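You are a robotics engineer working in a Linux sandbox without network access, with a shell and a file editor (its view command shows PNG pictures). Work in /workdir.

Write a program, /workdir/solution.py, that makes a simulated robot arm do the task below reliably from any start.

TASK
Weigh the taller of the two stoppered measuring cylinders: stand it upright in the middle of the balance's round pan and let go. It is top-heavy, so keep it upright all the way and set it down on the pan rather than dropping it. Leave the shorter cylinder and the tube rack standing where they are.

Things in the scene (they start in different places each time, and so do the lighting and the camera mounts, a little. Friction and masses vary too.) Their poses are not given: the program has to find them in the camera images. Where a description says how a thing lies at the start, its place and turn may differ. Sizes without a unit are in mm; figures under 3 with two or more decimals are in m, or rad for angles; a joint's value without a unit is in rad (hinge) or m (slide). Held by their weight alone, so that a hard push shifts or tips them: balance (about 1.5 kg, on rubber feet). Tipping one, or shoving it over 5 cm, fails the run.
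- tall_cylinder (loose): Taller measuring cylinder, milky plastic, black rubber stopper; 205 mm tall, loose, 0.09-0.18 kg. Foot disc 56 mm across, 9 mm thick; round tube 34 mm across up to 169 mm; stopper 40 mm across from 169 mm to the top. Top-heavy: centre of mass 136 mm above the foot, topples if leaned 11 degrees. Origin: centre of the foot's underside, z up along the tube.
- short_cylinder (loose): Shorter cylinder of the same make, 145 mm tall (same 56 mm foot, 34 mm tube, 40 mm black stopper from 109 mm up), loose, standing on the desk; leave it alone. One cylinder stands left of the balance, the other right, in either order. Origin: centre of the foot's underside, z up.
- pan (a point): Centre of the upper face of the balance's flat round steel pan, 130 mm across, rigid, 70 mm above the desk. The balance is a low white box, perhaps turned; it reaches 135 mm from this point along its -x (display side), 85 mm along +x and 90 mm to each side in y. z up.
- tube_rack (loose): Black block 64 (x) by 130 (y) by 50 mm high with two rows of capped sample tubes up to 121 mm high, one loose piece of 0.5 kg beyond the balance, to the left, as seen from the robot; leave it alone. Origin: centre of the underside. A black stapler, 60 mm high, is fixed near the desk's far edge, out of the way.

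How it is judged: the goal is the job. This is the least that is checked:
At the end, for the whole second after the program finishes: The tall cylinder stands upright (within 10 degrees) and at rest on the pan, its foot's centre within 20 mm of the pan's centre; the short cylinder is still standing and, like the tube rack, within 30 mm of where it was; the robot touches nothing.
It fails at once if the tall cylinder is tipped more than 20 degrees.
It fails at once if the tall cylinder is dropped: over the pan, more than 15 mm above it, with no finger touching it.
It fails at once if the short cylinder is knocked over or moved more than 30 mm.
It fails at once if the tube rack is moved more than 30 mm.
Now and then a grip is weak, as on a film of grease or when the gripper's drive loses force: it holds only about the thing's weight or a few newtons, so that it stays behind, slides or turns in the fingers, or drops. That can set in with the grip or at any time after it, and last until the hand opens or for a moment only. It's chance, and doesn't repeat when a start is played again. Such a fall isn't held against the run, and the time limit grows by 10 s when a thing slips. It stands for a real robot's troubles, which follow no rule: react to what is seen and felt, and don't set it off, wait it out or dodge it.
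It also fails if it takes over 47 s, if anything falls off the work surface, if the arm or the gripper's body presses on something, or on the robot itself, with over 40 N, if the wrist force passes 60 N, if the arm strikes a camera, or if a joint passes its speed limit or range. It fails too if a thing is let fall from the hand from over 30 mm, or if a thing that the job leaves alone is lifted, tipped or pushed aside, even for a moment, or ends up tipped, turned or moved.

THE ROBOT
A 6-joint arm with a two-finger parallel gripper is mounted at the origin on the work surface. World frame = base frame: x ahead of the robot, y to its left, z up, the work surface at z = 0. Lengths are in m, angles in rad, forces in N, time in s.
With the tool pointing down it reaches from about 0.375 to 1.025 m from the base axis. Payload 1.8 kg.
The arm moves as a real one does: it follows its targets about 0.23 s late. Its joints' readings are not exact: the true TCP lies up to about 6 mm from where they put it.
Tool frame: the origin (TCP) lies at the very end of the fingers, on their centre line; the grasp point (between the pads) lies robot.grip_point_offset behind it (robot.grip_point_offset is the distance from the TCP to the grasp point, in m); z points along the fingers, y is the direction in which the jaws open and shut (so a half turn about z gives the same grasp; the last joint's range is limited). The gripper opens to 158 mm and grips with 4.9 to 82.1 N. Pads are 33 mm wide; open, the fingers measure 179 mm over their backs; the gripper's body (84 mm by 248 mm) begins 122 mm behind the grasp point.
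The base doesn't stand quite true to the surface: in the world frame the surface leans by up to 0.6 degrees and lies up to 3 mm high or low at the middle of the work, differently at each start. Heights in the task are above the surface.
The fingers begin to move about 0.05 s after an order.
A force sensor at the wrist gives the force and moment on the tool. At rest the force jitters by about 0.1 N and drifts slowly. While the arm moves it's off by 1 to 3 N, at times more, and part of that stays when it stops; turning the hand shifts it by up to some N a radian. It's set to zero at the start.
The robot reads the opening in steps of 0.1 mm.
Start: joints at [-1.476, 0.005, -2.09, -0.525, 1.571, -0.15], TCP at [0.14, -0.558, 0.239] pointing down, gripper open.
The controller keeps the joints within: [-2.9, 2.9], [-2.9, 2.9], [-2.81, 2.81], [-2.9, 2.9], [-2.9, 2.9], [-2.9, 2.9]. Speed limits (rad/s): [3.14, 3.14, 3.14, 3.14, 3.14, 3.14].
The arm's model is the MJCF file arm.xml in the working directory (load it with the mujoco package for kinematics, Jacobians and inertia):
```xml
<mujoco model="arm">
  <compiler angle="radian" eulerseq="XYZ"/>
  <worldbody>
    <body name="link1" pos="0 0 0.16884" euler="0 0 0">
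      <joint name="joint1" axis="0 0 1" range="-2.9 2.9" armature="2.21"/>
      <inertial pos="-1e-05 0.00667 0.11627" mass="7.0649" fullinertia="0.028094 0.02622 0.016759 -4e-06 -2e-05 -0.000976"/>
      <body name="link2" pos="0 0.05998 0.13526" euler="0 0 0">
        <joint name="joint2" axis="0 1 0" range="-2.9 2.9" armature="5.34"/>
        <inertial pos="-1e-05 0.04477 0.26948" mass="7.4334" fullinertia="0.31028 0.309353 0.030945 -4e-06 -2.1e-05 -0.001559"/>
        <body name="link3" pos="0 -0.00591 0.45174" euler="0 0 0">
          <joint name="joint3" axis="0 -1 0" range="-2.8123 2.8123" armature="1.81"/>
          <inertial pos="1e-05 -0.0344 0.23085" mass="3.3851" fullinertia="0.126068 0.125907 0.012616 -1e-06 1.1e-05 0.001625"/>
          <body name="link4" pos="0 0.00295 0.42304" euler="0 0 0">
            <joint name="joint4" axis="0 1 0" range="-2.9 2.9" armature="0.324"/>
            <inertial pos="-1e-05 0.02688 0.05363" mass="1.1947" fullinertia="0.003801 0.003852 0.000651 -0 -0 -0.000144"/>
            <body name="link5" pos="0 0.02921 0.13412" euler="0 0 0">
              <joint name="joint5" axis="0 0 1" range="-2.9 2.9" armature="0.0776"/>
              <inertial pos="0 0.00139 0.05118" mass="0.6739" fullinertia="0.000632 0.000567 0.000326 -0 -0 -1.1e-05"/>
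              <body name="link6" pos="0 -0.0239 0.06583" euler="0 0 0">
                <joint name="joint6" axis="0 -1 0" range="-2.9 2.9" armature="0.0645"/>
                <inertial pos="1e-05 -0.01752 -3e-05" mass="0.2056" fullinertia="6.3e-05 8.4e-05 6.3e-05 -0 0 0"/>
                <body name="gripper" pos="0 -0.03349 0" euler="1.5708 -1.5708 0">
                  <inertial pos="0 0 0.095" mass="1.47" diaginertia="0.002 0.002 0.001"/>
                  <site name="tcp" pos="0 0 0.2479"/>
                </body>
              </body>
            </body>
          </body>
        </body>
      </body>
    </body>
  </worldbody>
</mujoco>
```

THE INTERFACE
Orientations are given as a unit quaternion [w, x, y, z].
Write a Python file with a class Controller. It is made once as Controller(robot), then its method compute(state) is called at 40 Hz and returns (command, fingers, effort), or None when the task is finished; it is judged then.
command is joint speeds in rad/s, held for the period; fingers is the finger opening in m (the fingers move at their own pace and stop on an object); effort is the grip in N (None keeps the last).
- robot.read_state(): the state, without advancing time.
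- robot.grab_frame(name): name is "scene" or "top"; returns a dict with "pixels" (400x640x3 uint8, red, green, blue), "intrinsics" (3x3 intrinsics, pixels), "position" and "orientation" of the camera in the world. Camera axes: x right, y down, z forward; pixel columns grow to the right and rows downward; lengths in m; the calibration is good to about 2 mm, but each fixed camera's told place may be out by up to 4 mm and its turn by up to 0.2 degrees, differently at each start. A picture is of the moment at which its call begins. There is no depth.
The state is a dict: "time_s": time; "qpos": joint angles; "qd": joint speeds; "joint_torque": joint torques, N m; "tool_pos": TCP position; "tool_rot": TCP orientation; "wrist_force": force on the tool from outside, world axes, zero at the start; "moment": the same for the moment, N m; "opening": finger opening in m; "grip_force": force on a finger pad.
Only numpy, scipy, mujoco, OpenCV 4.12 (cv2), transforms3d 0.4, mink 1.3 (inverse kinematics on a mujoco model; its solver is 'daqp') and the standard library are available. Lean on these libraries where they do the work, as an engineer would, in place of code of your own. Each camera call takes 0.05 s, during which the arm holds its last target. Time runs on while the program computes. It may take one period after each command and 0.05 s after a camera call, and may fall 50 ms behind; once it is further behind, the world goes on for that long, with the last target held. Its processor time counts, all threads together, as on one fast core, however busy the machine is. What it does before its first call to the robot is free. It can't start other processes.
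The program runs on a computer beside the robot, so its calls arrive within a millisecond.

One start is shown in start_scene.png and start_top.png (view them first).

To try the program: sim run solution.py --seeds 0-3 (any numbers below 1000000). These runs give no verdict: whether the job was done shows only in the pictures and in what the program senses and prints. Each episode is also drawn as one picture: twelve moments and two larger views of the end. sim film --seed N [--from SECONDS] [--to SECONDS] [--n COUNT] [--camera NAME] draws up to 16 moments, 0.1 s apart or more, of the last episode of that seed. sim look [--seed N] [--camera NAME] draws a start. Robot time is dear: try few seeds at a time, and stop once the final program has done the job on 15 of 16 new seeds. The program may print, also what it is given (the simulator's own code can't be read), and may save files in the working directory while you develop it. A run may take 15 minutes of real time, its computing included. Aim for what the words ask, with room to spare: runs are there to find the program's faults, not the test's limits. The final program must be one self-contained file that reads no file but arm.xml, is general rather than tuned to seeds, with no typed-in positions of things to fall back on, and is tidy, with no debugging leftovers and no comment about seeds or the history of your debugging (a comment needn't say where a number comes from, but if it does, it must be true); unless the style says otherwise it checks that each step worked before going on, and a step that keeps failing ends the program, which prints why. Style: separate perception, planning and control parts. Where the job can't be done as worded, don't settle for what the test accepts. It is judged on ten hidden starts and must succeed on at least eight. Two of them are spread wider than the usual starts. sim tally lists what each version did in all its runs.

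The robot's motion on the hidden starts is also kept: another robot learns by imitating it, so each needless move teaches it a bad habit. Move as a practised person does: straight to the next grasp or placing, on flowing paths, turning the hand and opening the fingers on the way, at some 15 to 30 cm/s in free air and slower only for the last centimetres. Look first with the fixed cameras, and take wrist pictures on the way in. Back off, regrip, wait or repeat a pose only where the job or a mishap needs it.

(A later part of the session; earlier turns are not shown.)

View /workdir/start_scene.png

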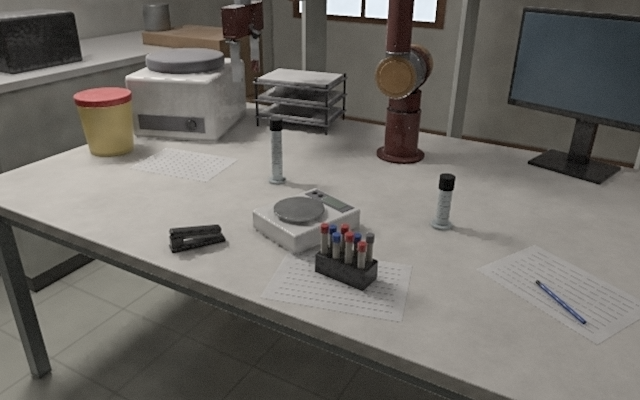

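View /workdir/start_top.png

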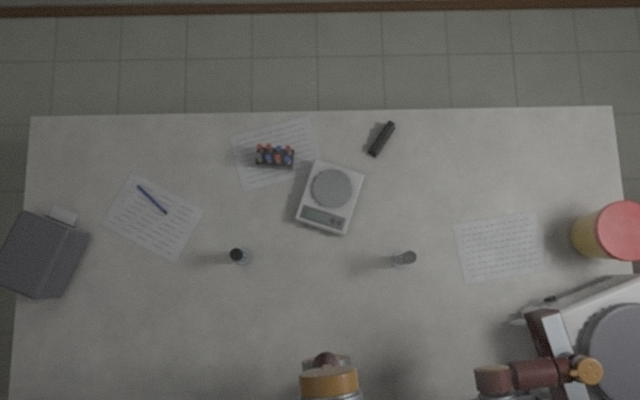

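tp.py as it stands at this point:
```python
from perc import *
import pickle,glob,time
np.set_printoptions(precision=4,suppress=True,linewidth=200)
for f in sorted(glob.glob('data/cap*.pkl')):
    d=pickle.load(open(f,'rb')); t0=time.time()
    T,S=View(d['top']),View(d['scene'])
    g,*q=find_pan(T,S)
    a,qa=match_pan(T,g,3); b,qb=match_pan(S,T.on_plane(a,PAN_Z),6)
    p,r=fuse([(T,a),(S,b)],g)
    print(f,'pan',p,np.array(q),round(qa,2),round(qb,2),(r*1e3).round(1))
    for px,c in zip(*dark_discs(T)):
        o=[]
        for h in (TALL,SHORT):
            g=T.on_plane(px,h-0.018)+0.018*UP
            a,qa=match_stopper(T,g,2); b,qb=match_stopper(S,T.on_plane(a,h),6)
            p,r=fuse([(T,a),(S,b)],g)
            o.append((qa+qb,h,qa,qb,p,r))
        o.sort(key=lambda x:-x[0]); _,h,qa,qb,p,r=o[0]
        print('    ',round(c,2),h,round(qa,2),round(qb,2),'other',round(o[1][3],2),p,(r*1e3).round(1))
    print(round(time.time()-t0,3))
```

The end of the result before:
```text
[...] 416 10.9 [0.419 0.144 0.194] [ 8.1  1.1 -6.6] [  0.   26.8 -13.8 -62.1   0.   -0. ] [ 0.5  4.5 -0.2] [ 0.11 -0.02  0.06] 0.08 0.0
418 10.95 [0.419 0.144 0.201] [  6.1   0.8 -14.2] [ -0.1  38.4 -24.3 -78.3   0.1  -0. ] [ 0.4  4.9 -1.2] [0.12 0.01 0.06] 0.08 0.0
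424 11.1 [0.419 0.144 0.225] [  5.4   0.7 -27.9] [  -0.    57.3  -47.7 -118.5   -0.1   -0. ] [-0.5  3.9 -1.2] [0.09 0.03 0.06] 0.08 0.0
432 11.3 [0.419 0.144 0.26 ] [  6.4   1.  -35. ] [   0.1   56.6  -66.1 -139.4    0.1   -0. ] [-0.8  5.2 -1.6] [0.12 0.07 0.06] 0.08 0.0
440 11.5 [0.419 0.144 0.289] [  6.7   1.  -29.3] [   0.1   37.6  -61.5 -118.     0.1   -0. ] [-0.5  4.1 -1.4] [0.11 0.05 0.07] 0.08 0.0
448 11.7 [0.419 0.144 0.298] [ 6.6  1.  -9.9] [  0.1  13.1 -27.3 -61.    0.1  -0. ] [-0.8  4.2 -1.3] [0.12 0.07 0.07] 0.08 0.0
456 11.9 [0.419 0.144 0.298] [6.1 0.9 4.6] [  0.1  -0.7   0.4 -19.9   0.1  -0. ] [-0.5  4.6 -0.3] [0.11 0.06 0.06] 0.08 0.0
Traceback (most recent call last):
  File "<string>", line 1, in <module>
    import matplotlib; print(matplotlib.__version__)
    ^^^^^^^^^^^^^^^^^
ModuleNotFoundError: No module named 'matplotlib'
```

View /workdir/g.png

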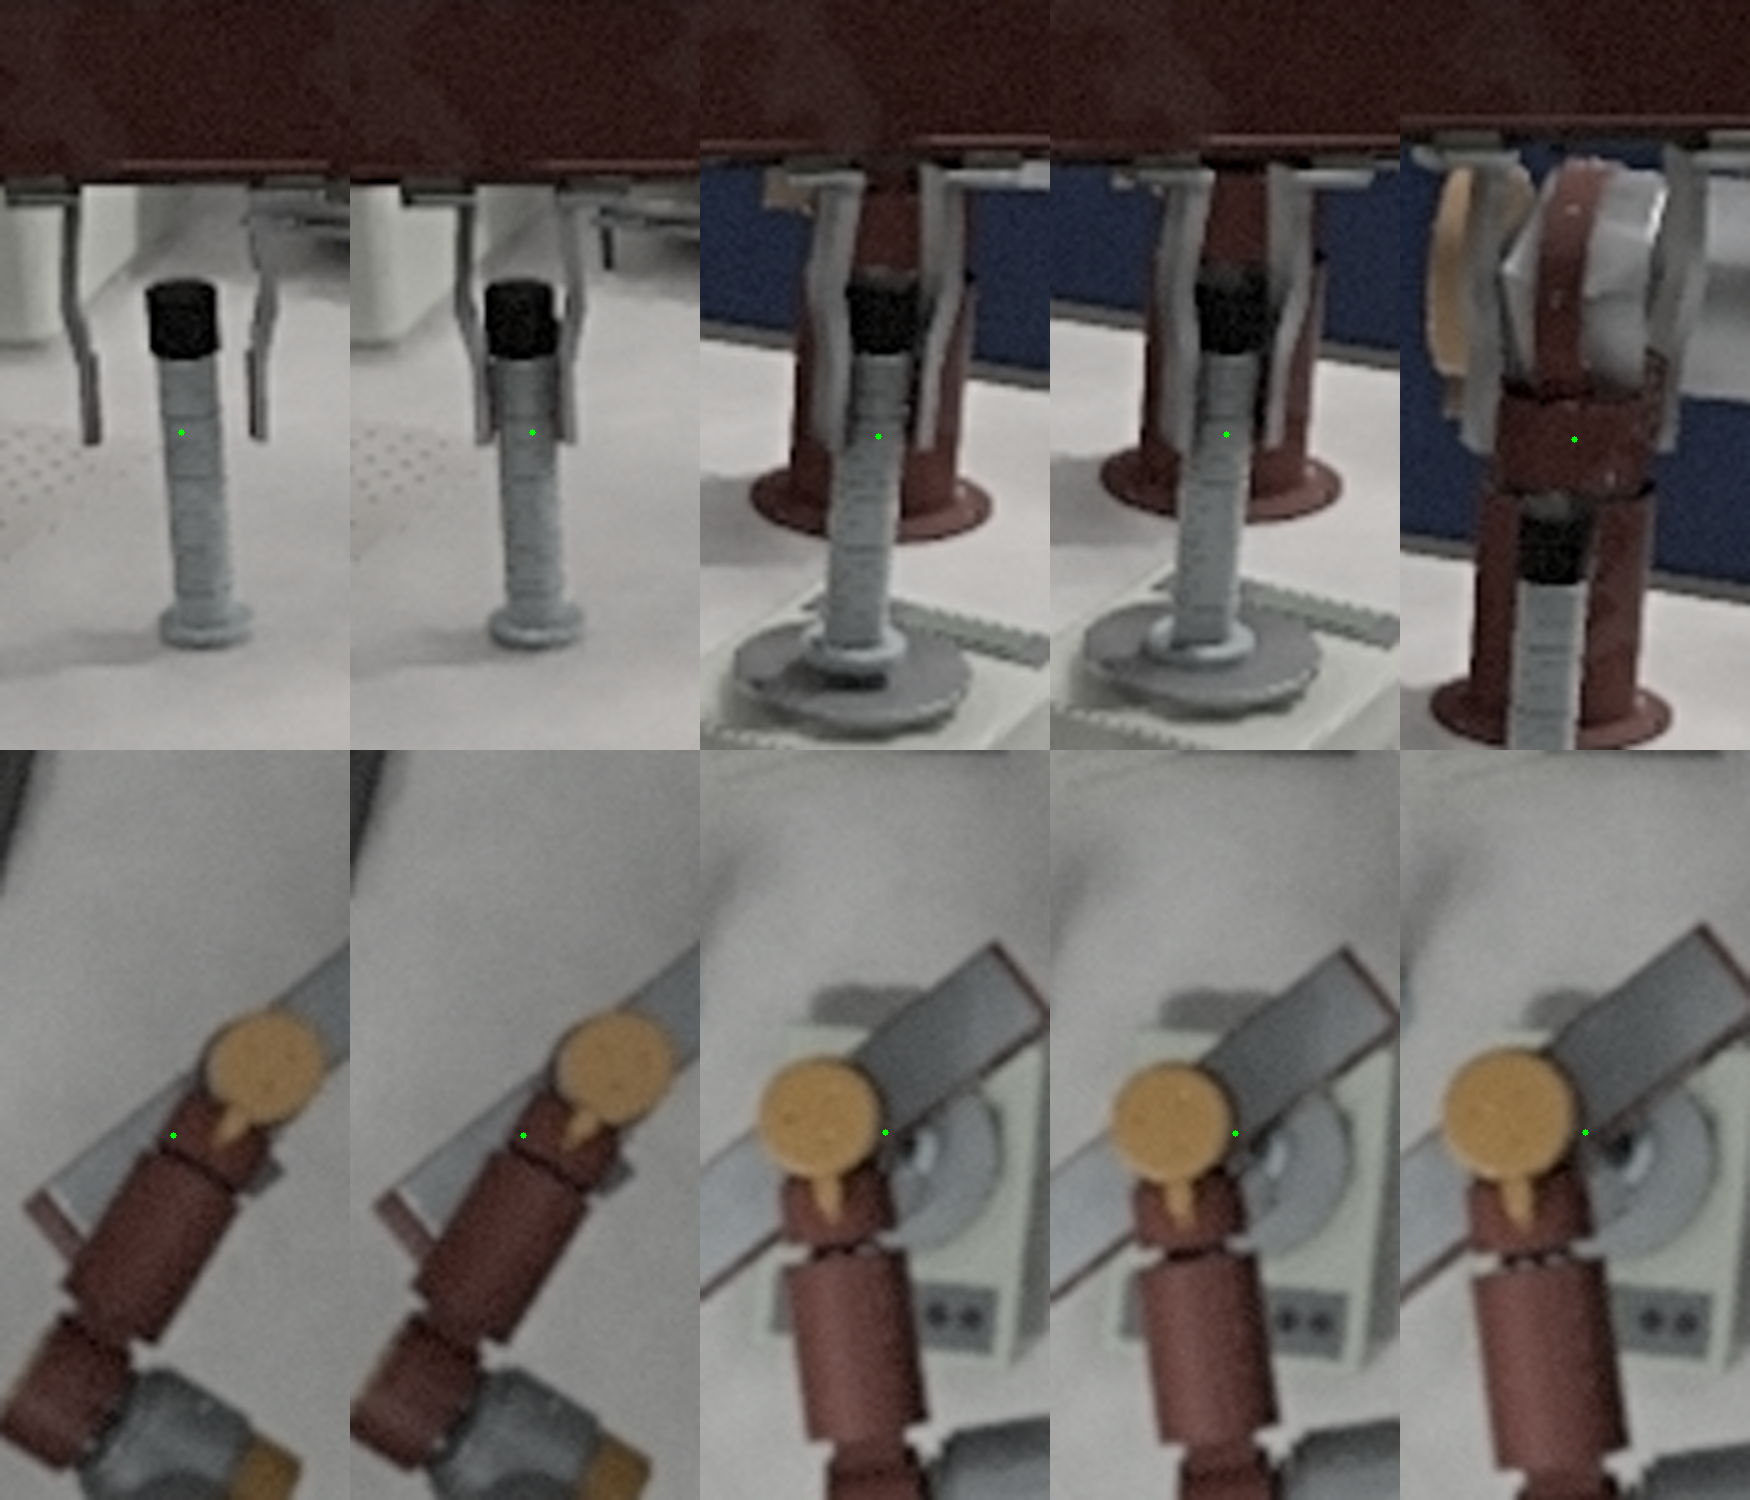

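```bash
cd /workdir; cat > idn.py <<'E'
import pickle,numpy as np,glob
from scipy.optimize import least_squares
np.set_printoptions(precision=4,suppress=True,linewidth=200)
log,fr=pickle.load(open('data/exp1.pkl','rb'))
q0=log[0]['qt']-log[0]['cmd']*0.025
print('init',q0,'rest',q0+log[200]['qpos']-log[200]['qt'],'t0',log[0]['qpos'])
for f in sorted(glob.glob('data/cap*'))[:6]: print(pickle.load(open(f,'rb'))['state']['qpos'])
for l in log[:8]: print(l['time_s'],l['qpos'],l['cmd'])
L=log[1:355]
t=np.array([l['time_s'] for l in L]); q=np.array([l['qpos'] for l in L]); qt=np.array([l['qt'] for l in L]); c=np.array([l['cmd'] for l in L])
tt=np.arange(0,t[-1]+.1,0.001)
tk=np.c_[t,t+0.02499].ravel(); qk=np.stack([qt-c*.025,qt],1).reshape(-1,6)
from scipy.signal import lfilter
def model(p,j):
    u=np.interp(tt-p[0],tk,qk[:,j]); u0=u[0]; u=u-u0
    for tau in p[1:3]:
        a=np.exp(-0.001/abs(tau)); u=lfilter([1-a],[1,-a],u)
    return np.interp(t,tt,u)+u0+p[3]
for j in (0,1,2,3,5):
    r=least_squares(lambda p:(model(p,j)-q[:,j])[20:],[0.05,0.13,0.04,0]); print(j,r.x,np.abs(r.fun).max(),r.fun.std())
E
python idn.py
```

```text
init [-1.4756  0.0108 -2.1007 -0.5182  1.5708 -0.1505] rest [-1.4753  0.0054 -2.0903 -0.5251  1.5707 -0.1504] t0 [-1.4755  0.0101 -2.0994 -0.5192  1.5708 -0.1505]
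[-1.4754  0.0105 -2.0906 -0.5184  1.5709 -0.1505]
[-1.4755  0.0101 -2.0994 -0.5192  1.5708 -0.1505]
[-1.4755  0.0055 -2.0905 -0.5183  1.5708 -0.1505]
[-1.4754  0.0055 -2.0905 -0.5183  1.5709 -0.1505]
[-1.4755  0.0055 -2.0905 -0.5183  1.5708 -0.1505]
[-1.4755  0.0105 -2.0906 -0.5184  1.5709 -0.1505]
0.0 [-1.4755  0.0101 -2.0994 -0.5192  1.5708 -0.1505] [ 0.0209 -0.3918 -0.8708 -1.379   0.0002  0.0103]
0.125 [-1.4755  0.0104 -2.1    -0.5188  1.5709 -0.1505] [ 0.0631 -0.0137 -0.0063  0.0074 -0.0004  0.0273]
0.15 [-1.4755  0.0101 -2.0994 -0.5192  1.5708 -0.1505] [ 0.104  -0.0401 -0.0143  0.0257 -0.      0.0447]
0.175 [-1.4756  0.01   -2.0993 -0.5193  1.5707 -0.1505] [ 0.1444 -0.055  -0.0193  0.0357 -0.      0.062 ]
0.2 [-1.4756  0.0103 -2.1    -0.5204  1.5707 -0.1505] [ 0.184  -0.0691 -0.0236  0.0455 -0.      0.0788]
0.225 [-1.4757  0.0104 -2.1014 -0.5231  1.5708 -0.1505] [ 0.2228 -0.0821 -0.0271  0.055  -0.      0.0952]
0.25 [-1.4758  0.0097 -2.1032 -0.5267  1.5708 -0.1505] [ 0.2607 -0.0938 -0.0296  0.0643 -0.      0.1111]
0.275 [-1.4757  0.0083 -2.105  -0.5305  1.5704 -0.1505] [ 0.2977 -0.1043 -0.0311  0.0732 -0.      0.1263]
0 [0.095  0.1285 0.     0.0001] 0.0019868009719852253 0.0005431252471500661
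1 [ 0.1233  0.106   0.0001 -0.0076] 0.0054994612896653305 0.002524565850989038
2 [ 0.0925  0.1493 -0.      0.0082] 0.005573339944327849 0.002353973780284308
3 [ 0.09    0.146   0.0001 -0.0081] 0.007516205068066273 0.002331650932558292
5 [ 0.0848  0.1416 -0.      0.0001] 0.003718065194833642 0.0008159206863197405
```

```bash
cd /workdir; cat >> idn.py <<'E'
M=np.stack([model([0.09,0.135,0.001,0],j) for j in range(6)],1)
qd=np.array([l['qd'] for l in L])
for i in range(0,len(t),6): print(round(t[i],2),((q-M)[i]*1e3).round(1),qd[i].round(2))
E
python idn.py | tail -60
```

```text
5 [ 0.0848  0.1416 -0.      0.0001] 0.003718065194833642 0.0008159206863197405
0.12 [-0.4  9.4 22.5 33.9  0.1 -0.3] [ 0.   -0.02  0.03 -0.02  0.   -0.  ]
0.28 [-1.6  7.5 17.6 22.  -0.4 -0.6] [ 0.01 -0.07 -0.07 -0.15 -0.02  0.  ]
0.42 [-2.3 -0.1 13.   3.7 -0.7 -0. ] [ 0.2  -0.11 -0.04 -0.02 -0.    0.09]
0.57 [-0.4 -3.8 10.6 -6.9 -0.5  0.6] [ 0.4  -0.12 -0.02 -0.   -0.    0.16]
0.72 [  0.6  -5.1  10.1 -12.8  -0.4   0.5] [ 0.56 -0.11 -0.    0.12  0.    0.21]
0.88 [  1.2  -5.5   3.9 -12.8  -0.3   0.2] [ 0.66 -0.06  0.03  0.15  0.    0.21]
1.02 [  1.6  -5.6   3.  -13.3  -0.   -0.4] [0.71 0.   0.15 0.13 0.   0.16]
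1.18 [  2.  -11.    2.9 -13.3   0.2  -1. ] [0.69 0.04 0.21 0.1  0.01 0.06]
1.32 [  2.1 -12.1   3.1 -13.5   0.3   1.2] [ 0.62  0.12  0.2   0.1   0.   -0.  ]
1.48 [  2.1 -11.9   3.  -13.6   0.3   1.4] [ 0.52  0.13  0.19  0.06  0.   -0.22]
1.62 [  2.1 -11.6   2.9 -13.7   0.3   0.9] [ 0.42  0.12  0.15  0.03  0.   -0.36]
1.78 [  2.  -11.3   2.7 -13.7   0.3   0.6] [ 0.33  0.09  0.1   0.01  0.   -0.49]
1.92 [  1.8 -11.2   2.6 -13.    0.3   0.4] [ 0.25  0.07  0.06  0.   -0.   -0.58]
2.08 [  1.6 -11.1   2.5  -9.6   0.2   0.2] [ 0.19  0.06  0.03 -0.    0.   -0.65]
2.22 [  1.3 -11.1   2.2  -4.7   0.2   0.1] [ 0.14  0.06 -0.   -0.06 -0.   -0.69]
2.38 [  1.2 -11.1   4.8  -5.    0.2   0.1] [ 0.1   0.07 -0.   -0.12 -0.   -0.71]
2.52 [  1.  -11.4   9.7  -6.1   0.1   0.2] [ 0.07  0.1  -0.08 -0.18  0.   -0.71]
2.68 [  0.9 -11.    9.2  -5.6   0.1   0.3] [ 0.04  0.13 -0.12 -0.25  0.   -0.69]
2.82 [  0.8 -10.8   9.4  -5.9   0.1   0.6] [ 0.02  0.17 -0.16 -0.32 -0.   -0.66]
2.98 [  0.7 -10.5   9.5  -5.9   0.1   0.9] [ 0.01  0.21 -0.17 -0.38 -0.   -0.6 ]
3.12 [  0.6 -10.2   9.6  -5.7   0.1   1.3] [ 0.01  0.24 -0.17 -0.41 -0.   -0.53]
3.28 [ 0.5 -9.8  9.8 -5.3  0.1  1.7] [ 0.    0.25 -0.15 -0.39  0.   -0.44]
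3.42 [ 0.4 -9.4 10.  -4.8  0.   2.2] [-0.    0.23 -0.11 -0.34  0.   -0.33]
3.58 [ 0.4 -8.7 10.2 -5.   0.1  1.7] [ 0.    0.18 -0.07 -0.25  0.   -0.23]
3.72 [ 0.3 -6.5 10.2 -5.7  0.1  1. ] [ 0.    0.09 -0.03 -0.11  0.   -0.1 ]
3.88 [ 0.3 -5.8 10.8 -7.   0.   0.3] [ 0.    0.02 -0.01 -0.04  0.   -0.03]
4.03 [ 0.3 -5.7 10.8 -7.   0.   0. ] [ 0.    0.01 -0.01 -0.01  0.   -0.01]
4.18 [ 0.3 -5.6 10.6 -6.9  0.   0. ] [-0.    0.   -0.   -0.    0.   -0.01]
4.42 [ 0.4 -5.4 10.5 -6.8  0.1  0. ] [ 0.  0. -0. -0. -0. -0.]
4.58 [ 0.3 -5.4 10.5 -6.8 -0.3  0. ] [ 0.    0.   -0.01 -0.   -0.02  0.  ]
4.72 [ 0.3 -5.4 10.4 -6.9 -0.1  0. ] [-0. -0.  0.  0.  0.  0.]
4.88 [ 0.3 -5.4 10.5 -6.8 -0.1  0. ] [-0.  0. -0.  0. -0. -0.]
5.03 [ 0.3 -5.4 10.5 -6.8 -0.1  0. ] [-0.  0. -0. -0.  0. -0.]
5.18 [ 0.3 -5.4 10.5 -6.8 -0.1  0. ] [ 0.  0. -0. -0.  0. -0.]
5.42 [ 0.3 -5.3 10.4 -7.  -0.1  0. ] [-0.  0. -0. -0. -0. -0.]
5.58 [  0.3  -3.    9.6 -10.1  -0.1   0. ] [-0.  0. -0.  0.  0.  0.]
5.72 [ 0.4  0.7  3.1 -7.2  0.3  0.1] [ 0.01 -0.2   0.07  0.31  0.01 -0.  ]
5.88 [ 0.1 -2.9  7.  -9.4  0.  -0.2] [ 0.01 -0.29  0.14  0.4   0.01  0.  ]
6.02 [-1.4 -3.7  6.3 -9.5 -0.2 -1.6] [ 0.01 -0.3   0.13  0.41 -0.01  0.  ]
6.18 [ -1.8  -4.8   6.4 -10.9  -0.2  -3.2] [ 0.06 -0.28  0.04  0.31 -0.01  0.06]
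6.32 [-1.3 -5.4 10.8 -8.8 -0.2 -0.9] [ 0.15 -0.32 -0.07  0.14  0.    0.15]
6.48 [-0.7 -6.9 13.4 -9.5 -0.8  0.5] [ 0.32 -0.43 -0.4   0.08 -0.    0.33]
6.62 [-0.1 -7.  12.6 -8.3 -0.8  1.8] [ 0.59 -0.6  -0.54  0.05  0.    0.59]
6.78 [ 0.9 -8.1 12.6 -8.1 -0.2  2.3] [ 0.84 -0.64 -0.53  0.1   0.    0.84]
6.92 [ 1.3 -9.6 12.2 -8.4  0.6  1.1] [ 0.95 -0.49 -0.38  0.1   0.01  0.94]
7.08 [  1.2 -10.9  11.7  -8.5   1.2  -1. ] [ 0.82 -0.26 -0.2   0.05 -0.    0.8 ]
7.22 [  1.5 -11.2  11.7  -8.6   1.2  -2. ] [ 0.54 -0.09 -0.09 -0.   -0.    0.54]
7.38 [  1.6 -10.8  12.2  -3.2   0.8  -2.1] [ 0.3   0.   -0.06  0.   -0.    0.3 ]
7.52 [  1.3 -13.4  11.4  -2.7   0.5  -0.8] [ 0.14  0.04 -0.05 -0.15  0.    0.14]
7.68 [  0.4 -10.2  10.9  -5.1   0.4  -0.2] [ 0.05  0.09 -0.08 -0.12  0.    0.06]
7.82 [-0.2 -6.8 10.3 -6.   0.2  0. ] [ 0.02  0.07 -0.05 -0.12 -0.    0.02]
7.98 [-0.3 -5.4 10.3 -6.3  0.1  0. ] [ 0.01  0.04 -0.03 -0.06 -0.    0.01]
8.12 [-0.2 -5.1 10.5 -6.8  0.1  0. ] [ 0.    0.01 -0.01 -0.02  0.    0.  ]
8.28 [-0.  -5.3 10.5 -6.9  0.1 -0. ] [ 0.    0.   -0.01 -0.01 -0.   -0.  ]
8.52 [ 0.1 -5.5 10.6 -6.5  0.1 -0. ] [-0.  0. -0. -0. -0.  0.]
8.68 [ 0.1 -5.5 10.6 -6.9  0.1 -0. ] [-0.    0.01 -0.01 -0.02 -0.   -0.  ]
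8.82 [ 0.1 -5.3 10.4 -6.9  0.1 -0. ] [ 0.    0.02 -0.02 -0.04 -0.    0.  ]
8.98 [ 0.1 -5.1 10.3 -7.   0.1 -0. ] [-0.    0.02 -0.02 -0.04 -0.    0.  ]
9.12 [ 0.1 -5.1 10.3 -7.   0.1 -0. ] [ 0.    0.02 -0.02 -0.04  0.    0.  ]
```

```bash
cd /workdir; cat > solution.py <<'E'
"""Stand the taller measuring cylinder on the balance's pan.

Perception fits the things' known shapes to the two fixed cameras' pictures. Planning makes
rounded, speed-limited paths for the downward-pointing hand. Control follows them and checks
each step. The pads clamp the tube around its centre of mass, just below the stopper.
"""
from collections import deque
from dataclasses import dataclass

import cv2
import mink
import mujoco
import numpy as np
from scipy.optimize import least_squares
from scipy.spatial.transform import Rotation, Slerp
from transforms3d.quaternions import quat2mat

cv2.setNumThreads(1)

UP = np.array([0.0, 0.0, 1.0])
DT = 0.025

# The things' sizes, m.
TALL, SHORT = 0.205, 0.145
STOPPER_R, STOPPER_H = 0.020, 0.036
TUBE_R = 0.017
PAN_R, PAN_Z = 0.065, 0.070
RACK_Z = 0.121


class Failure(Exception):
    """The job cannot go on."""


class Mishap(Exception):
    """A step went wrong in a way that another try may put right."""


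def unit(v):
    return v / np.linalg.norm(v)


def at_height(point, z):
    return np.array([point[0], point[1], z])


def flat_distance(a, b):
    return float(np.hypot(*(a - b)[:2]))


# ------------------------------------------------------------------------------- perception

WORK_RADII = (0.28, 1.025)   # things are sought this far from the base, ahead of it
WORK_NEAR_X = 0.2
CAMERA_DISAGREEMENT = 0.018  # most by which the two cameras can differ about one point, m
MIN_MATCH = 0.3              # outline scores run from 0 (nothing there) to 1


class View:
    """One calibrated picture; `shift` corrects the camera's told position."""

    def __init__(self, frame, shift=0.0):
        self.K = np.asarray(frame["intrinsics"], float)
        self.pos = np.asarray(frame["position"], float) + shift
        self.R = quat2mat(frame["orientation"])
        self.image = cv2.GaussianBlur(frame["pixels"].astype(np.float32), (0, 0), 0.7)

    def project(self, points):
        p = (points - self.pos) @ self.R @ self.K.T
        return p[..., :2] / p[..., 2:]

    def on_plane(self, pixels, point, normal=UP):
        """Where the pixels' rays meet the plane through `point`."""
        pixels = np.asarray(pixels, float)
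        rays = np.insert(pixels, 2, 1.0, axis=-1) @ np.linalg.inv(self.K).T @ self.R.T
        return self.pos + rays * ((point - self.pos) @ normal / (rays @ normal))[..., None]

    def scale(self, point):
        """Pixels per metre at `point`."""
        return self.K[0, 0] / ((point - self.pos) @ self.R[:, 2])

    def axes(self, point):
        """Level unit vectors at `point`: towards the camera, and to the picture's right."""
        towards = unit(at_height(self.pos - point, 0.0))
        return towards, np.cross(UP, towards)

    def sample(self, pixels):
        """Colours at an (m, n, 2) array of pixel positions."""
        return cv2.remap(self.image, pixels.astype(np.float32), None, cv2.INTER_LINEAR,
                         borderMode=cv2.BORDER_REPLICATE)


def in_work_area(points):
    r = np.hypot(points[..., 0], points[..., 1])
    return (r > WORK_RADII[0]) & (r < WORK_RADII[1]) & (points[..., 0] > WORK_NEAR_X)


def circle(centre, radius, n=48):
    angle = np.linspace(0, 2 * np.pi, n, endpoint=False)
    return centre + radius * np.stack([np.cos(angle), np.sin(angle), np.zeros(n)], 1)


def outline(view, points, n=48):
    """Evenly spaced pixels on the outline of a convex solid, and their outward normals."""
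    hull = cv2.convexHull(view.project(points).astype(np.float32))[:, 0].astype(float)
    hull = np.vstack([hull, hull[:1]])
    arc = np.r_[0, np.cumsum(np.linalg.norm(np.diff(hull, axis=0), axis=1))]
    along = np.linspace(0, arc[-1], n, endpoint=False)
    pixels = np.stack([np.interp(along, arc, column) for column in hull.T], 1)
    tangent = np.roll(pixels, -1, 0) - np.roll(pixels, 1, 0)
    normals = tangent[:, ::-1] * [1, -1] / np.linalg.norm(tangent, axis=1, keepdims=True)
    return pixels, normals * np.sign(np.sum(normals * (pixels - pixels.mean(0))))


def colour_edge(view, pixels, normals):
    """How clearly the colour changes across an edge, whichever side is the lighter."""
    step = view.sample(pixels + normals) - view.sample(pixels - normals)
    return np.tanh(np.linalg.norm(step, axis=-1) / 30).mean(1)


def dark_edge(view, pixels, normals):
    """How clearly the inner side of an edge is darker than the outer."""
    inner, outer = view.sample(pixels - normals)[..., 1], view.sample(pixels + normals)[..., 1]
    return np.tanh(4 * (outer - inner) / (outer + inner + 20)).mean(1)


def best_match(view, point, score, reach):
    """Slide a shape up to `reach` m each way; return the best pixel for `point` and its score."""
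    shift = np.zeros(2)
    for span, step in ((np.ceil(reach * view.scale(point)), 1.0), (0.8, 0.2)):
        ticks = np.arange(-span, span + step / 2, step)
        shifts = shift + np.stack(np.meshgrid(ticks, ticks), -1).reshape(-1, 2)
        scores = score(shifts[:, None])
        shift = shifts[scores.argmax()]
    return view.project(point) + shift, float(scores.max())


def match_pan(view, centre, reach):
    pixels, normals = outline(view, circle(centre, PAN_R), 64)
    return best_match(view, centre, lambda s: colour_edge(view, pixels + s, normals), reach)


def match_stopper(view, neck, reach):
    """Match a whole stopper; `neck` is the centre of its underside."""
    rims = np.vstack([circle(neck, STOPPER_R), circle(neck + STOPPER_H * UP, STOPPER_R)])
    pixels, normals = outline(view, rims)
    return best_match(view, neck, lambda s: dark_edge(view, pixels + s, normals), reach)


def match_cylinder(view, neck, height, reach):
    """Match an upright cylinder from the side by what stays in sight between the fingers:
    the stopper's lower rim, and the sides of the bluish tube."""
    towards, right = view.axes(neck)
    angle = np.linspace(-0.8, 0.8, 9)[:, None]
    rim = view.project(neck + STOPPER_R * (np.cos(angle) * towards + np.sin(angle) * right))
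    axis = neck - np.linspace(0.01, height - STOPPER_H - 0.025, 20)[:, None] * UP
    middle = view.project(axis)
    sides = np.vstack([view.project(axis + side * TUBE_R * right) for side in (-1, 1)])
    outward = sides - np.vstack([middle, middle])
    normals = outward / np.linalg.norm(outward, axis=1, keepdims=True)

    def blueness(pixels):
        colour = view.sample(pixels)
        return ((colour[..., 2] - colour[..., 0]) / (colour[..., 2] + colour[..., 0] + 20)).mean(1)

    def score(s):
        tint = blueness(middle + s) - blueness(sides + outward + s)
        tube = (colour_edge(view, sides + s, normals) + np.tanh(tint / 0.03)) / 2
        return np.sqrt(tube.clip(0) * dark_edge(view, rim + s, np.array([0.0, 1.0])).clip(0))

    return best_match(view, neck, score, reach)


def triangulate(sightings, guess):
    """The point that best fits (view, pixel) pairs; its height is known to be that of `guess`."""
    def misfit(p):
        seen = [(view.project(p) - pixel) / view.scale(p) for view, pixel in sightings]
        return np.concatenate(seen + [[1.5 * (p[2] - guess[2])]])

    return at_height(least_squares(misfit, guess, method="lm").x, guess[2])


def ring_votes(view, grid, cell):
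    """For each point of a level grid, how much of a pan-sized ring of edges surrounds it."""
    n = int(PAN_R / cell) + 3
    u, v = np.meshgrid(*[np.arange(-n, n + 1.0)] * 2)
    ring = np.exp(-(np.hypot(u, v) - PAN_R / cell) ** 2)
    ring /= ring.sum()
    doubled = 2 * np.arctan2(v, u)
    flat = view.sample(view.project(grid))
    gx, gy = (cv2.Sobel(flat, -1, *order, scale=1 / 8) for order in ((1, 0), (0, 1)))
    xx, yy, xy = (np.einsum("ijk,ijk->ij", a, b) for a, b in ((gx, gx), (gy, gy), (gx, gy)))
    strength = xx + yy + 12.0
    return (cv2.filter2D((xx - yy) / strength, -1, ring * np.cos(doubled))
            + cv2.filter2D(2 * xy / strength, -1, ring * np.sin(doubled))).clip(0)


def find_pan(top, scene):
    """The pan's centre, and the shift of the scene camera that makes it see the pan there."""
    cell = 0.004
    x, y = np.meshgrid(np.arange(WORK_NEAR_X, WORK_RADII[1], cell), np.arange(-0.7, 0.7, cell))
    grid = np.stack([x, y, np.full_like(x, PAN_Z)], -1)
    slack = np.ones((2 * int(CAMERA_DISAGREEMENT / cell) + 3,) * 2)
    votes = ring_votes(top, grid, cell) * cv2.dilate(ring_votes(scene, grid, cell), slack)
    guess = grid.reshape(-1, 3)[(votes * in_work_area(grid)).argmax()]
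    top_pixel, top_score = match_pan(top, guess, 2 * cell)
    scene_pixel, scene_score = match_pan(scene, top.on_plane(top_pixel, guess), CAMERA_DISAGREEMENT)
    if (top_score + scene_score) / 2 < MIN_MATCH:
        return None
    pan = triangulate([(top, top_pixel), (scene, scene_pixel)], guess)
    return pan, pan - scene.on_plane(scene_pixel, pan, unit(scene.pos - pan))


def dark_spots(top, count=10):
    """Pixels of the overhead view that are darker than all around them, at a stopper's size."""
    shade = np.log(cv2.cvtColor(top.image, cv2.COLOR_RGB2GRAY) + 10.0)
    radius = 1.6 * STOPPER_R * top.scale(top.on_plane(top.K[:2, 2], TALL * UP))
    ring = np.zeros((2 * round(radius) + 1,) * 2, np.uint8)
    cv2.circle(ring, (round(radius),) * 2, round(radius), 1)
    contrast = cv2.erode(cv2.blur(shade, (3, 3)), ring) - cv2.blur(shade, (7, 7))
    peaks = (contrast > 0.02) & (contrast == cv2.dilate(contrast, np.ones((13, 13))))
    rows, columns = np.nonzero(peaks)
    pixels = np.stack([columns, rows], 1)[np.argsort(-contrast[peaks])]
    return pixels[in_work_area(top.on_plane(pixels, TALL * UP))][:count]


def find_cylinder(top, scene, spots, height, floors=(0.0,)):
    """The foot of the upright cylinder of this height that stands at one of the given levels."""
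    best_score, foot = MIN_MATCH, None
    for floor in floors:
        neck_z = floor + height - STOPPER_H
        for spot in spots:
            guess = at_height(top.on_plane(spot, (neck_z + STOPPER_H / 2) * UP), neck_z)
            top_pixel, top_score = match_stopper(top, guess, 0.006)
            if top_score < MIN_MATCH:
                continue
            guess = top.on_plane(top_pixel, guess)
            scene_pixel, scene_score = match_cylinder(scene, guess, height, CAMERA_DISAGREEMENT)
            score = np.sqrt(top_score * scene_score)
            if scene_score > MIN_MATCH and score > best_score:
                neck = triangulate([(top, top_pixel), (scene, scene_pixel)], guess)
                best_score, foot = score, at_height(neck, floor)
    return foot


def find_tube_caps(top):
    """Strongly coloured points of the work area, taken to be the tops of the rack's tubes."""
    brightest, dimmest = top.image.max(2), top.image.min(2)
    rows, columns = np.nonzero(brightest - dimmest > 0.35 * brightest + 10)
    points = top.on_plane(np.stack([columns, rows], 1), RACK_Z * UP)
    return points[in_work_area(points)]


def sight_tall_cylinder(scene, foot, reach, standing):
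    """Where the side view puts the foot expected at `foot`, or None. One view lacks depth, so a
    standing cylinder keeps its expected height, and a held one its distance from the camera."""
    neck = foot + (TALL - STOPPER_H) * UP
    pixel, score = match_cylinder(scene, neck, TALL, reach)
    if score < MIN_MATCH:
        return None
    return foot + scene.on_plane(pixel, neck, UP if standing else scene.axes(neck)[0]) - neck


@dataclass
class Layout:
    pan: np.ndarray
    tall: np.ndarray          # the tall cylinder's foot
    obstacles: np.ndarray     # top points of the things to be left alone
    scene_shift: np.ndarray   # correction of the scene camera's position
    across_view: np.ndarray   # level direction across the scene camera's view of the pan


def survey(top, scene):
    """The desk's layout, or None if something was not found."""
    spots = dark_spots(top)
    found_pan = find_pan(top, scene)
    tall, short = (find_cylinder(top, scene, spots, height) for height in (TALL, SHORT))
    if found_pan is None or tall is None:
        return None
    obstacles = find_tube_caps(top)
    if short is not None:
        if flat_distance(tall, short) < PAN_R:
            return None
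        obstacles = np.vstack([obstacles, short + SHORT * UP])
    pan, shift = found_pan
    return Layout(pan, tall, obstacles, shift, scene.axes(pan)[1])


# --------------------------------------------------------------------------------- planning

GRIP_HEIGHT = 0.113      # fingertips above the cylinder's foot
OVER_STOPPER = 0.025     # fingertips above the stopper, where they may move sideways
CARRY_CLEARANCE = 0.035  # foot above whatever it is carried over
HOVER = 0.015            # foot above the pan where the carry turns into the set-down
BASE_BERTH = 0.48        # a long reach swings round the base by way of this radius
OBSTACLE_BERTH = 0.085   # the carry rises over things that are nearer its line than this
FREE_SPEED, CARRY_SPEED, HOVER_SPEED = 0.29, 0.24, 0.05
ACCELERATION = 0.7


def rounded(points, leads):
    """A dense polyline through `points`, each corner cut by an arc with (in, out) lengths."""
    parts = [points[:1]]
    t = np.linspace(0, 1, 40)[:, None]
    for corner, after, (lead_in, lead_out) in zip(points[1:], points[2:], leads):
        start, end = (corner + leg * min(1.0, lead / max(np.linalg.norm(leg), 1e-9))
                      for leg, lead in ((parts[-1][-1] - corner, lead_in), (after - corner, lead_out)))
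        parts.append((1 - t) ** 2 * start + 2 * t * (1 - t) * corner + t ** 2 * end)
    return np.vstack(parts + [points[-1:]])


def timed(path, speed, end_speed=0.0):
    """TCP positions along `path`, one per period, within the speed and acceleration limits."""
    arc = np.r_[0, np.cumsum(np.linalg.norm(np.diff(path, axis=0), axis=1))]
    s, ds = np.linspace(0, arc[-1], max(int(arc[-1] / 0.002), 5), retstep=True)
    points = np.stack([np.interp(s, arc, column) for column in path.T], 1)
    curvature = np.linalg.norm(np.diff(points, 2, axis=0), axis=1) / ds ** 2
    limit = np.r_[0, np.minimum(speed ** 2, ACCELERATION / (curvature + 1e-9)), end_speed ** 2]
    v = np.sqrt(np.min(limit + 2 * ACCELERATION * np.abs(s[:, None] - s), axis=1))
    t = np.r_[0, np.cumsum(2 * ds / (v[1:] + v[:-1]))]
    ticks = np.linspace(0, t[-1], int(np.ceil(t[-1] / DT)) + 1)[1:]
    return np.stack([np.interp(ticks, t, column) for column in points.T], 1)


def azimuth(point):
    return np.arctan2(point[1], point[0])


def plan_hand_turn(tcp, rotation, layout):
    """The downward hand orientation that keeps the stopper in the scene camera's sight between
    the fingers; of the two there are, the one that asks less of the last joint."""
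    swing = Rotation.from_rotvec((azimuth(layout.pan) - azimuth(tcp)) * UP)
    jaws = layout.across_view * np.copysign(1.0, (swing * rotation).apply([0, 1, 0]) @ layout.across_view)
    return Rotation.from_matrix(np.stack([np.cross(jaws, -UP), jaws, -UP], 1))


def plan_reach(tcp, foot):
    """Over to the cylinder and down around it in one sweep."""
    grip = foot + GRIP_HEIGHT * UP
    if flat_distance(tcp, foot) < 0.005:
        return timed(np.array([tcp, grip]), FREE_SPEED)
    bend = 0.06
    above = foot + (TALL + OVER_STOPPER + bend) * UP
    middle = (tcp + above) / 2
    if flat_distance(tcp, above) > BASE_BERTH:
        middle[:2] *= max(1.0, BASE_BERTH / np.hypot(*middle[:2]))
    leg = np.linalg.norm(above - middle)
    return timed(rounded([tcp, middle, above, grip], [(0.7 * leg, 0.7 * leg), (0.12, bend)]), FREE_SPEED)


def plan_carry(tcp, hold, layout):
    """Up, across and down to just over the pan. `hold` leads from the TCP to the foot."""
    foot = tcp + hold
    line = np.linspace(foot, layout.pan, 30)[:, None]
    in_the_way = np.linalg.norm((line - layout.obstacles)[..., :2], axis=-1).min(0) < OBSTACLE_BERTH
    level = layout.obstacles[in_the_way, 2].max(initial=PAN_Z) + CARRY_CLEARANCE
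    points = [foot, at_height(foot, level), at_height(layout.pan, level), layout.pan + HOVER * UP]
    lead = min(0.07, flat_distance(foot, layout.pan) / 2)
    leads = [(CARRY_CLEARANCE + 0.005, lead), (lead, CARRY_CLEARANCE - HOVER)]
    return timed(rounded(points, leads), CARRY_SPEED, HOVER_SPEED) - hold


def plan_withdrawal(tcp, floor):
    """Straight up until the fingers are clear of a cylinder standing at this level."""
    return timed(np.array([tcp, at_height(tcp, max(floor + TALL + OVER_STOPPER, tcp[2] + 0.01))]), FREE_SPEED)


def plan_step_aside(tcp, home):
    """Up and back towards `home`, so that the overhead camera sees what was under the hand."""
    above = at_height(tcp, max(PAN_Z + TALL + 2 * OVER_STOPPER, tcp[2] + 0.01))
    turn = max(-0.5, azimuth(home) - azimuth(tcp))
    aside = Rotation.from_rotvec(turn * UP).apply(above)
    return timed(rounded([tcp, above, aside], [(OVER_STOPPER, 0.06)]), FREE_SPEED)


# ---------------------------------------------------------------------------------- control

OPEN_WIDTH = 0.085
GRIP_FORCE = 20.0
CLOSING_SPEED = 0.10
WIDTH_TOLERANCE = 0.003  # the jaws are on the tube while they read its width to within this
CREEP_SPEED = 0.012
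CREEP_ZONE = 0.006       # the set-down creeps from this far above the expected touch...
OVERTRAVEL = 0.008       # ...to this far below it
TOUCH_FORCE = 2.5
PLACE_TOLERANCE = 0.014
MAX_TRIES = 3


class Arm:
    """Turns TCP poses into joint speeds. A model of the drives' lag tells the delay apart from
    the joints' play and sag, which are measured and taken out of the commands."""

    DELAY_PERIODS, LAG, TRIM_TIME = 3, 0.14, 0.35
    MAX_JOINT_SPEED = 2.0

    def __init__(self):
        self.model = mujoco.MjModel.from_xml_path("arm.xml")
        self.wanted = mink.Configuration(self.model)
        self.task = mink.FrameTask("tcp", "site", position_cost=1.0, orientation_cost=1.0)
        speeds = {self.model.joint(j).name: self.MAX_JOINT_SPEED for j in range(self.model.njnt)}
        self.limits = [mink.ConfigurationLimit(self.model), mink.VelocityLimit(self.model, speeds)]

    def start(self, state):
        q = np.array(state["qpos"])
        self.wanted.update(q)
        self.tcp = np.array(state["tool_pos"])
        self.rotation = Rotation.from_matrix(quat2mat(state["tool_rot"]))
        self.sent = deque([q] * (self.DELAY_PERIODS + 1), self.DELAY_PERIODS + 1)
        self.expected, self.trim, self.time = q, np.zeros_like(q), state["time_s"]

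    def command(self, state, tcp, rotation, trim=True):
        for period in range(round((state["time_s"] - self.time) / DT)):
            if period:
                self.sent.append(self.sent[-1])
            self.expected = self.expected + (self.sent[0] - self.expected) * (1 - np.exp(-DT / self.LAG))
        self.time = state["time_s"]
        if trim:
            self.trim += (state["qpos"] - self.expected - self.trim) * DT / self.TRIM_TIME

        self.tcp, self.rotation = np.array(tcp), rotation
        self.task.set_target(mink.SE3.from_rotation_and_translation(
            mink.SO3.from_matrix(rotation.as_matrix()), self.tcp))
        velocity = mink.solve_ik(self.wanted, [self.task], DT, "daqp", damping=1e-6, limits=self.limits)
        self.wanted.integrate_inplace(velocity, DT)
        self.sent.append(self.wanted.q - self.trim)
        return (self.sent[-1] - self.sent[-2]) / DT


class Controller:
    """The steps of the job, written as generators that yield joint speeds, one set a period."""

    def __init__(self, robot):
        self.robot = robot
        self.arm = Arm()
        self.fingers = OPEN_WIDTH
        self.steps = self.job()

    def compute(self, state):
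        self.state = state
        try:
            return next(self.steps), self.fingers, GRIP_FORCE
        except Failure as failure:
            self.say(f"giving up: {failure}")
        except StopIteration:
            pass
        return None

    def say(self, text):
        print(f"{self.state['time_s']:5.1f} s  {text}")

    def look(self, camera, shift=0.0):
        view = View(self.robot.grab_frame(camera), shift)
        self.state = self.robot.read_state()
        return view

    # The job

    def job(self):
        self.layout = self.look_over_desk()
        self.arm.start(self.state)
        self.home = self.arm.tcp
        self.hand = plan_hand_turn(self.home, self.arm.rotation, self.layout)
        foot = self.layout.tall
        for _ in range(MAX_TRIES):
            try:
                if foot is None:
                    foot = yield from self.find_again()
                if not self.is_centred(foot):
                    foot = yield from self.transfer(foot)
                if foot is not None and self.is_centred(foot):
                    self.say(f"done: it stands {1e3 * flat_distance(foot, self.layout.pan):.0f} mm "
                             "from the pan's centre")
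                    return
            except Mishap as mishap:
                self.say(mishap)
                foot = None
        raise Failure(f"the cylinder is not in the middle of the pan after {MAX_TRIES} tries")

    def is_centred(self, foot):
        return np.linalg.norm(foot - self.layout.pan) < PLACE_TOLERANCE

    def look_over_desk(self):
        for _ in range(MAX_TRIES):
            layout = survey(self.look("top"), self.look("scene"))
            if layout is not None:
                self.say(f"tall cylinder at {layout.tall[:2].round(3)}, pan at {layout.pan[:2].round(3)}")
                return layout
        raise Failure("the cameras do not show the pan and the tall cylinder")

    def transfer(self, foot):
        """Take the cylinder from `foot` to the pan; return where it is then seen to stand."""
        pan = self.layout.pan
        yield from self.follow(plan_reach(self.arm.tcp, foot), self.hand)
        hold = yield from self.grip(foot)
        yield from self.carry(hold)
        yield from self.set_down(pan, hold, self.sight_in_hand(hold))
        yield from self.release()
        yield from self.follow(plan_withdrawal(self.arm.tcp, PAN_Z))
        yield from self.settle(0.01)
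        foot = sight_tall_cylinder(self.look("scene", self.layout.scene_shift), pan, 0.025, standing=True)
        if foot is None or not self.is_centred(foot):
            raise Mishap("the cylinder is not seen standing in the middle of the pan")
        return foot

    def find_again(self):
        yield from self.release()
        yield from self.follow(plan_step_aside(self.arm.tcp, self.home))
        yield from self.settle(0.01)
        for _ in range(MAX_TRIES):
            top, scene = self.look("top"), self.look("scene", self.layout.scene_shift)
            foot = find_cylinder(top, scene, dark_spots(top), TALL, floors=(0.0, PAN_Z))
            if foot is not None:
                return foot
            yield from self.pause(0.4)
        raise Failure("the tall cylinder is nowhere seen standing; it may have fallen over")

    # The steps

    def grip(self, foot):
        """Close on the tube; return the offset from the TCP to the foot."""
        yield from self.settle(0.012)
        for _ in range(round(1.5 / DT)):
            self.fingers = max(0.0, self.fingers - CLOSING_SPEED * DT)
            yield self.hold_still()
            if self.fingers < TUBE_R * 2 - 0.008 and self.state["grip_force"] > GRIP_FORCE / 2:
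                break
        self.fingers = 0.0
        if self.width_error() > WIDTH_TOLERANCE:
            raise Mishap(f"the jaws stopped at {1e3 * self.state['opening']:.1f} mm, not on the tube")
        return foot - self.state["tool_pos"]

    def width_error(self):
        return abs(self.state["opening"] - 2 * TUBE_R)

    def carry(self, hold):
        for tcp in plan_carry(self.arm.tcp, hold, self.layout):
            if self.width_error() > WIDTH_TOLERANCE:
                raise Mishap("the cylinder slipped")
            yield self.arm.command(self.state, tcp, self.hand)

    def sight_in_hand(self, hold):
        """The offset from the TCP to the foot as the scene camera sees it now."""
        tcp = self.state["tool_pos"]
        foot = sight_tall_cylinder(self.look("scene", self.layout.scene_shift), tcp + hold, 0.02, standing=False)
        if foot is None:
            self.say("the cylinder is felt but not seen in the hand; setting it down by touch")
            return hold
        self.say(f"in hand {(1e3 * (foot - tcp - hold)).round(1)}")
        return foot - tcp

    def set_down(self, spot, hold, seen_hold):
        """Lower the foot onto `spot`, slowing to a creep, until the wrist feels it touch."""
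        goal = spot - seen_hold
        lowest, highest = sorted([goal[2], spot[2] - hold[2]])
        forces = deque(maxlen=round(0.5 / DT))
        speed = HOVER_SPEED
        while True:
            forces.append(self.state["wrist_force"][2])
            height = self.state["tool_pos"][2]
            push = min(list(forces)[-2:]) - np.median(forces)
            if push > (TOUCH_FORCE if height < highest + CREEP_ZONE else 2 * TOUCH_FORCE):
                self.say(f"touch at {1e3*(height-(spot[2]-hold[2])):.1f} / {1e3*(height-goal[2]):.1f}")
                break
            if height < lowest - OVERTRAVEL:
                self.say("no touch")
                break
            room = max(0.0, self.arm.tcp[2] - highest - CREEP_ZONE)
            speed = min(speed, np.sqrt(CREEP_SPEED ** 2 + 2 * 0.15 * room))
            tcp = self.arm.tcp + (goal - self.arm.tcp) * DT / 0.12
            tcp[2] = self.arm.tcp[2] - speed * DT
            yield self.arm.command(self.state, tcp, self.hand, trim=height > highest + CREEP_ZONE)
        rest = at_height(self.arm.tcp, height - 0.0005)
        for tcp in np.linspace(self.arm.tcp, rest, 3)[1:]:
            yield self.arm.command(self.state, tcp, self.hand, trim=False)
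        yield from self.pause(0.2)

    def release(self):
        self.fingers = self.state["opening"]
        for _ in range(round(1.5 / DT)):
            self.fingers = min(OPEN_WIDTH, self.fingers + CLOSING_SPEED * DT)
            yield self.hold_still()
            if self.state["opening"] > 2 * STOPPER_R + 0.015:
                self.fingers = OPEN_WIDTH
                return
        raise Failure("the fingers do not open")

    # Motion

    def follow(self, positions, turn_to=None):
        """Follow timed positions, turning the hand during the first three quarters of the way."""
        turn = Slerp([0, 1], Rotation.concatenate([self.arm.rotation, self.arm.rotation if turn_to is None else turn_to]))
        share = np.linspace(0, 4 / 3, len(positions)).clip(0, 1)
        for tcp, rotation in zip(positions, turn(share ** 2 * (3 - 2 * share))):
            yield self.arm.command(self.state, tcp, rotation)

    def settle(self, tolerance):
        for _ in range(round(1.5 / DT)):
            if np.linalg.norm(self.state["tool_pos"] - self.arm.tcp) < tolerance:
                return
            yield self.hold_still()
        raise Failure("the arm does not reach its target")

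    def pause(self, seconds):
        for _ in range(round(seconds / DT)):
            yield self.hold_still()

    def hold_still(self):
        touching = self.state["grip_force"] > 0.5
        return self.arm.command(self.state, self.arm.tcp, self.arm.rotation, trim=not touching)
E
cat > tp.py <<'E'
from solution import *
import pickle,glob,time,sys
np.set_printoptions(precision=3,suppress=True,linewidth=200)
def margins(T,S,L):
    out=[]
    for h in (TALL,SHORT):
        sc=[]
        for spot in dark_spots(T):
            nz=h-STOPPER_H; g=at_height(T.on_plane(spot,(nz+0.018)*UP),nz)
            a,qa=match_stopper(T,g,0.006); g=T.on_plane(a,g); b,qb=match_cylinder(S,g,h,CAMERA_DISAGREEMENT)
            sc.append((np.sqrt(max(qa,0)*qb),qa,qb))
        sc.sort(reverse=True); out.append(np.array(sc[0]+sc[1]))
    return out
if __name__=='__main__':
  for f in sorted(glob.glob('data/cap*.pkl')):
    d=pickle.load(open(f,'rb')); t0=time.time()
    T,S=View(d['top']),View(d['scene']); L=survey(T,S); t1=time.time()-t0
    print(f[5:10],L.pan,L.tall,L.obstacles[-1],len(L.obstacles),L.scene_shift*1e3,*margins(T,S,L),round(t1,2))
  log,fr=pickle.load(open('data/exp1.pkl','rb'))
  d=pickle.load(open('data/cap01.pkl','rb')); L=survey(View(d['top']),View(d['scene']))
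  hold=L.tall-fr[1][1]['tool_pos']
  for n,st,s,t in fr:
    V=View(s,L.scene_shift); foot=L.pan if n=='end' else L.tall if n=='pre' else st['tool_pos']+hold
    print(n,match_cylinder(V,foot+0.169*UP,TALL,0.02)[1],(sight_tall_cylinder(V,foot,0.02,n=='end')-foot)*1e3,(foot-L.pan)*1e3)
E
python tp.py
```

```text
cap00 [0.62 0.07 0.07] [0.522 0.374 0.   ] [ 0.576 -0.252  0.145] 1213 [ 2.782  1.543 -5.886] [0.795 0.758 0.833 0.518 0.513 0.522] [0.751 0.729 0.773 0.432 0.502 0.371] 0.21
cap01 [0.419 0.145 0.07 ] [ 0.559 -0.266  0.   ] [0.533 0.316 0.145] 954 [-3.909  5.271  4.695] [0.813 0.744 0.888 0.354 0.554 0.226] [0.822 0.749 0.903 0.515 0.802 0.33 ] 0.16
cap02 [ 0.506 -0.027  0.07 ] [0.588 0.274 0.   ] [ 0.552 -0.254  0.145] 1008 [ 2.425  1.013 -5.801] [0.749 0.741 0.757 0.309 0.467 0.205] [0.769 0.762 0.776 0.427 0.798 0.228] 0.15
cap03 [0.464 0.061 0.07 ] [ 0.402 -0.192  0.   ] [0.557 0.325 0.145] 1158 [ 0.414  0.534 -1.26 ] [0.788 0.73  0.85  0.322 0.454 0.228] [0.836 0.788 0.888 0.499 0.787 0.316] 0.13
cap04 [ 0.426 -0.059  0.07 ] [0.544 0.163 0.   ] [ 0.581 -0.235  0.145] 532 [ 0.368  1.517 -2.341] [0.652 0.575 0.738 0.197 0.592 0.065] [0.754 0.648 0.876 0.401 0.609 0.264] 0.13
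cap05 [ 0.525 -0.004  0.07 ] [0.482 0.293 0.   ] [ 0.612 -0.322  0.145] 580 [-0.669 -1.264  2.651] [0.726 0.677 0.778 0.512 0.691 0.379] [0.773 0.776 0.77  0.469 0.735 0.3  ] 0.14
cap06 [ 0.565 -0.002  0.07 ] [ 0.663 -0.184  0.   ] [0.577 0.268 0.145] 1130 [-1.126 -0.357  2.508] [0.793 0.689 0.912 0.485 0.446 0.526] [0.842 0.76  0.933 0.555 0.466 0.663] 0.15
cap07 [ 0.633 -0.107  0.07 ] [0.494 0.209 0.   ] [ 0.459 -0.273  0.145] 834 [-0.58  -1.647  2.922] [0.818 0.737 0.908 0.641 0.664 0.619] [0.835 0.743 0.938 0.494 0.791 0.308] 0.15
cap08 [0.505 0.022 0.07 ] [ 0.544 -0.207  0.   ] [0.468 0.327 0.145] 613 [-1.458 -2.077  4.62 ] [0.714 0.763 0.669 0.346 0.657 0.182] [0.749 0.735 0.763 0.557 0.817 0.38 ] 0.14
cap09 [ 0.637 -0.005  0.07 ] [ 0.382 -0.3    0.   ] [0.547 0.327 0.145] 901 [-1.076  2.019 -0.097] [0.729 0.654 0.813 0.346 0.646 0.185] [0.785 0.7   0.881 0.456 0.696 0.299] 0.14
cap10 [ 0.452 -0.02   0.07 ] [ 0.466 -0.215  0.   ] [0.506 0.285 0.145] 308 [ 2.004 -3.721 -0.367] [0.687 0.51  0.927 0.478 0.544 0.419] [0.821 0.743 0.908 0.553 0.558 0.549] 0.17
cap11 [0.616 0.027 0.07 ] [ 0.5   -0.146  0.   ] [0.539 0.267 0.145] 1055 [ 3.627 -4.677 -1.891] [0.768 0.759 0.776 0.326 0.71  0.15 ] [0.756 0.779 0.732 0.392 0.793 0.194] 0.14
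pre 0.9156750440597534 [-1.477  1.94   4.442] [ 139.647 -411.106  -70.   ]
grip 0.8498599529266357 [ 3.38  -4.437  4.845] [ 139.647 -411.106  -70.   ]
above 0.9108625054359436 [ 1.053 -3.152  4.008] [-0.885  5.798  9.819]
down 0.9079396724700928 [ 1.213 -3.632  3.993] [1.976 6.619 0.883]
end 0.9720215201377869 [-8.083 -2.941  0.   ] [0. 0. 0.]
```

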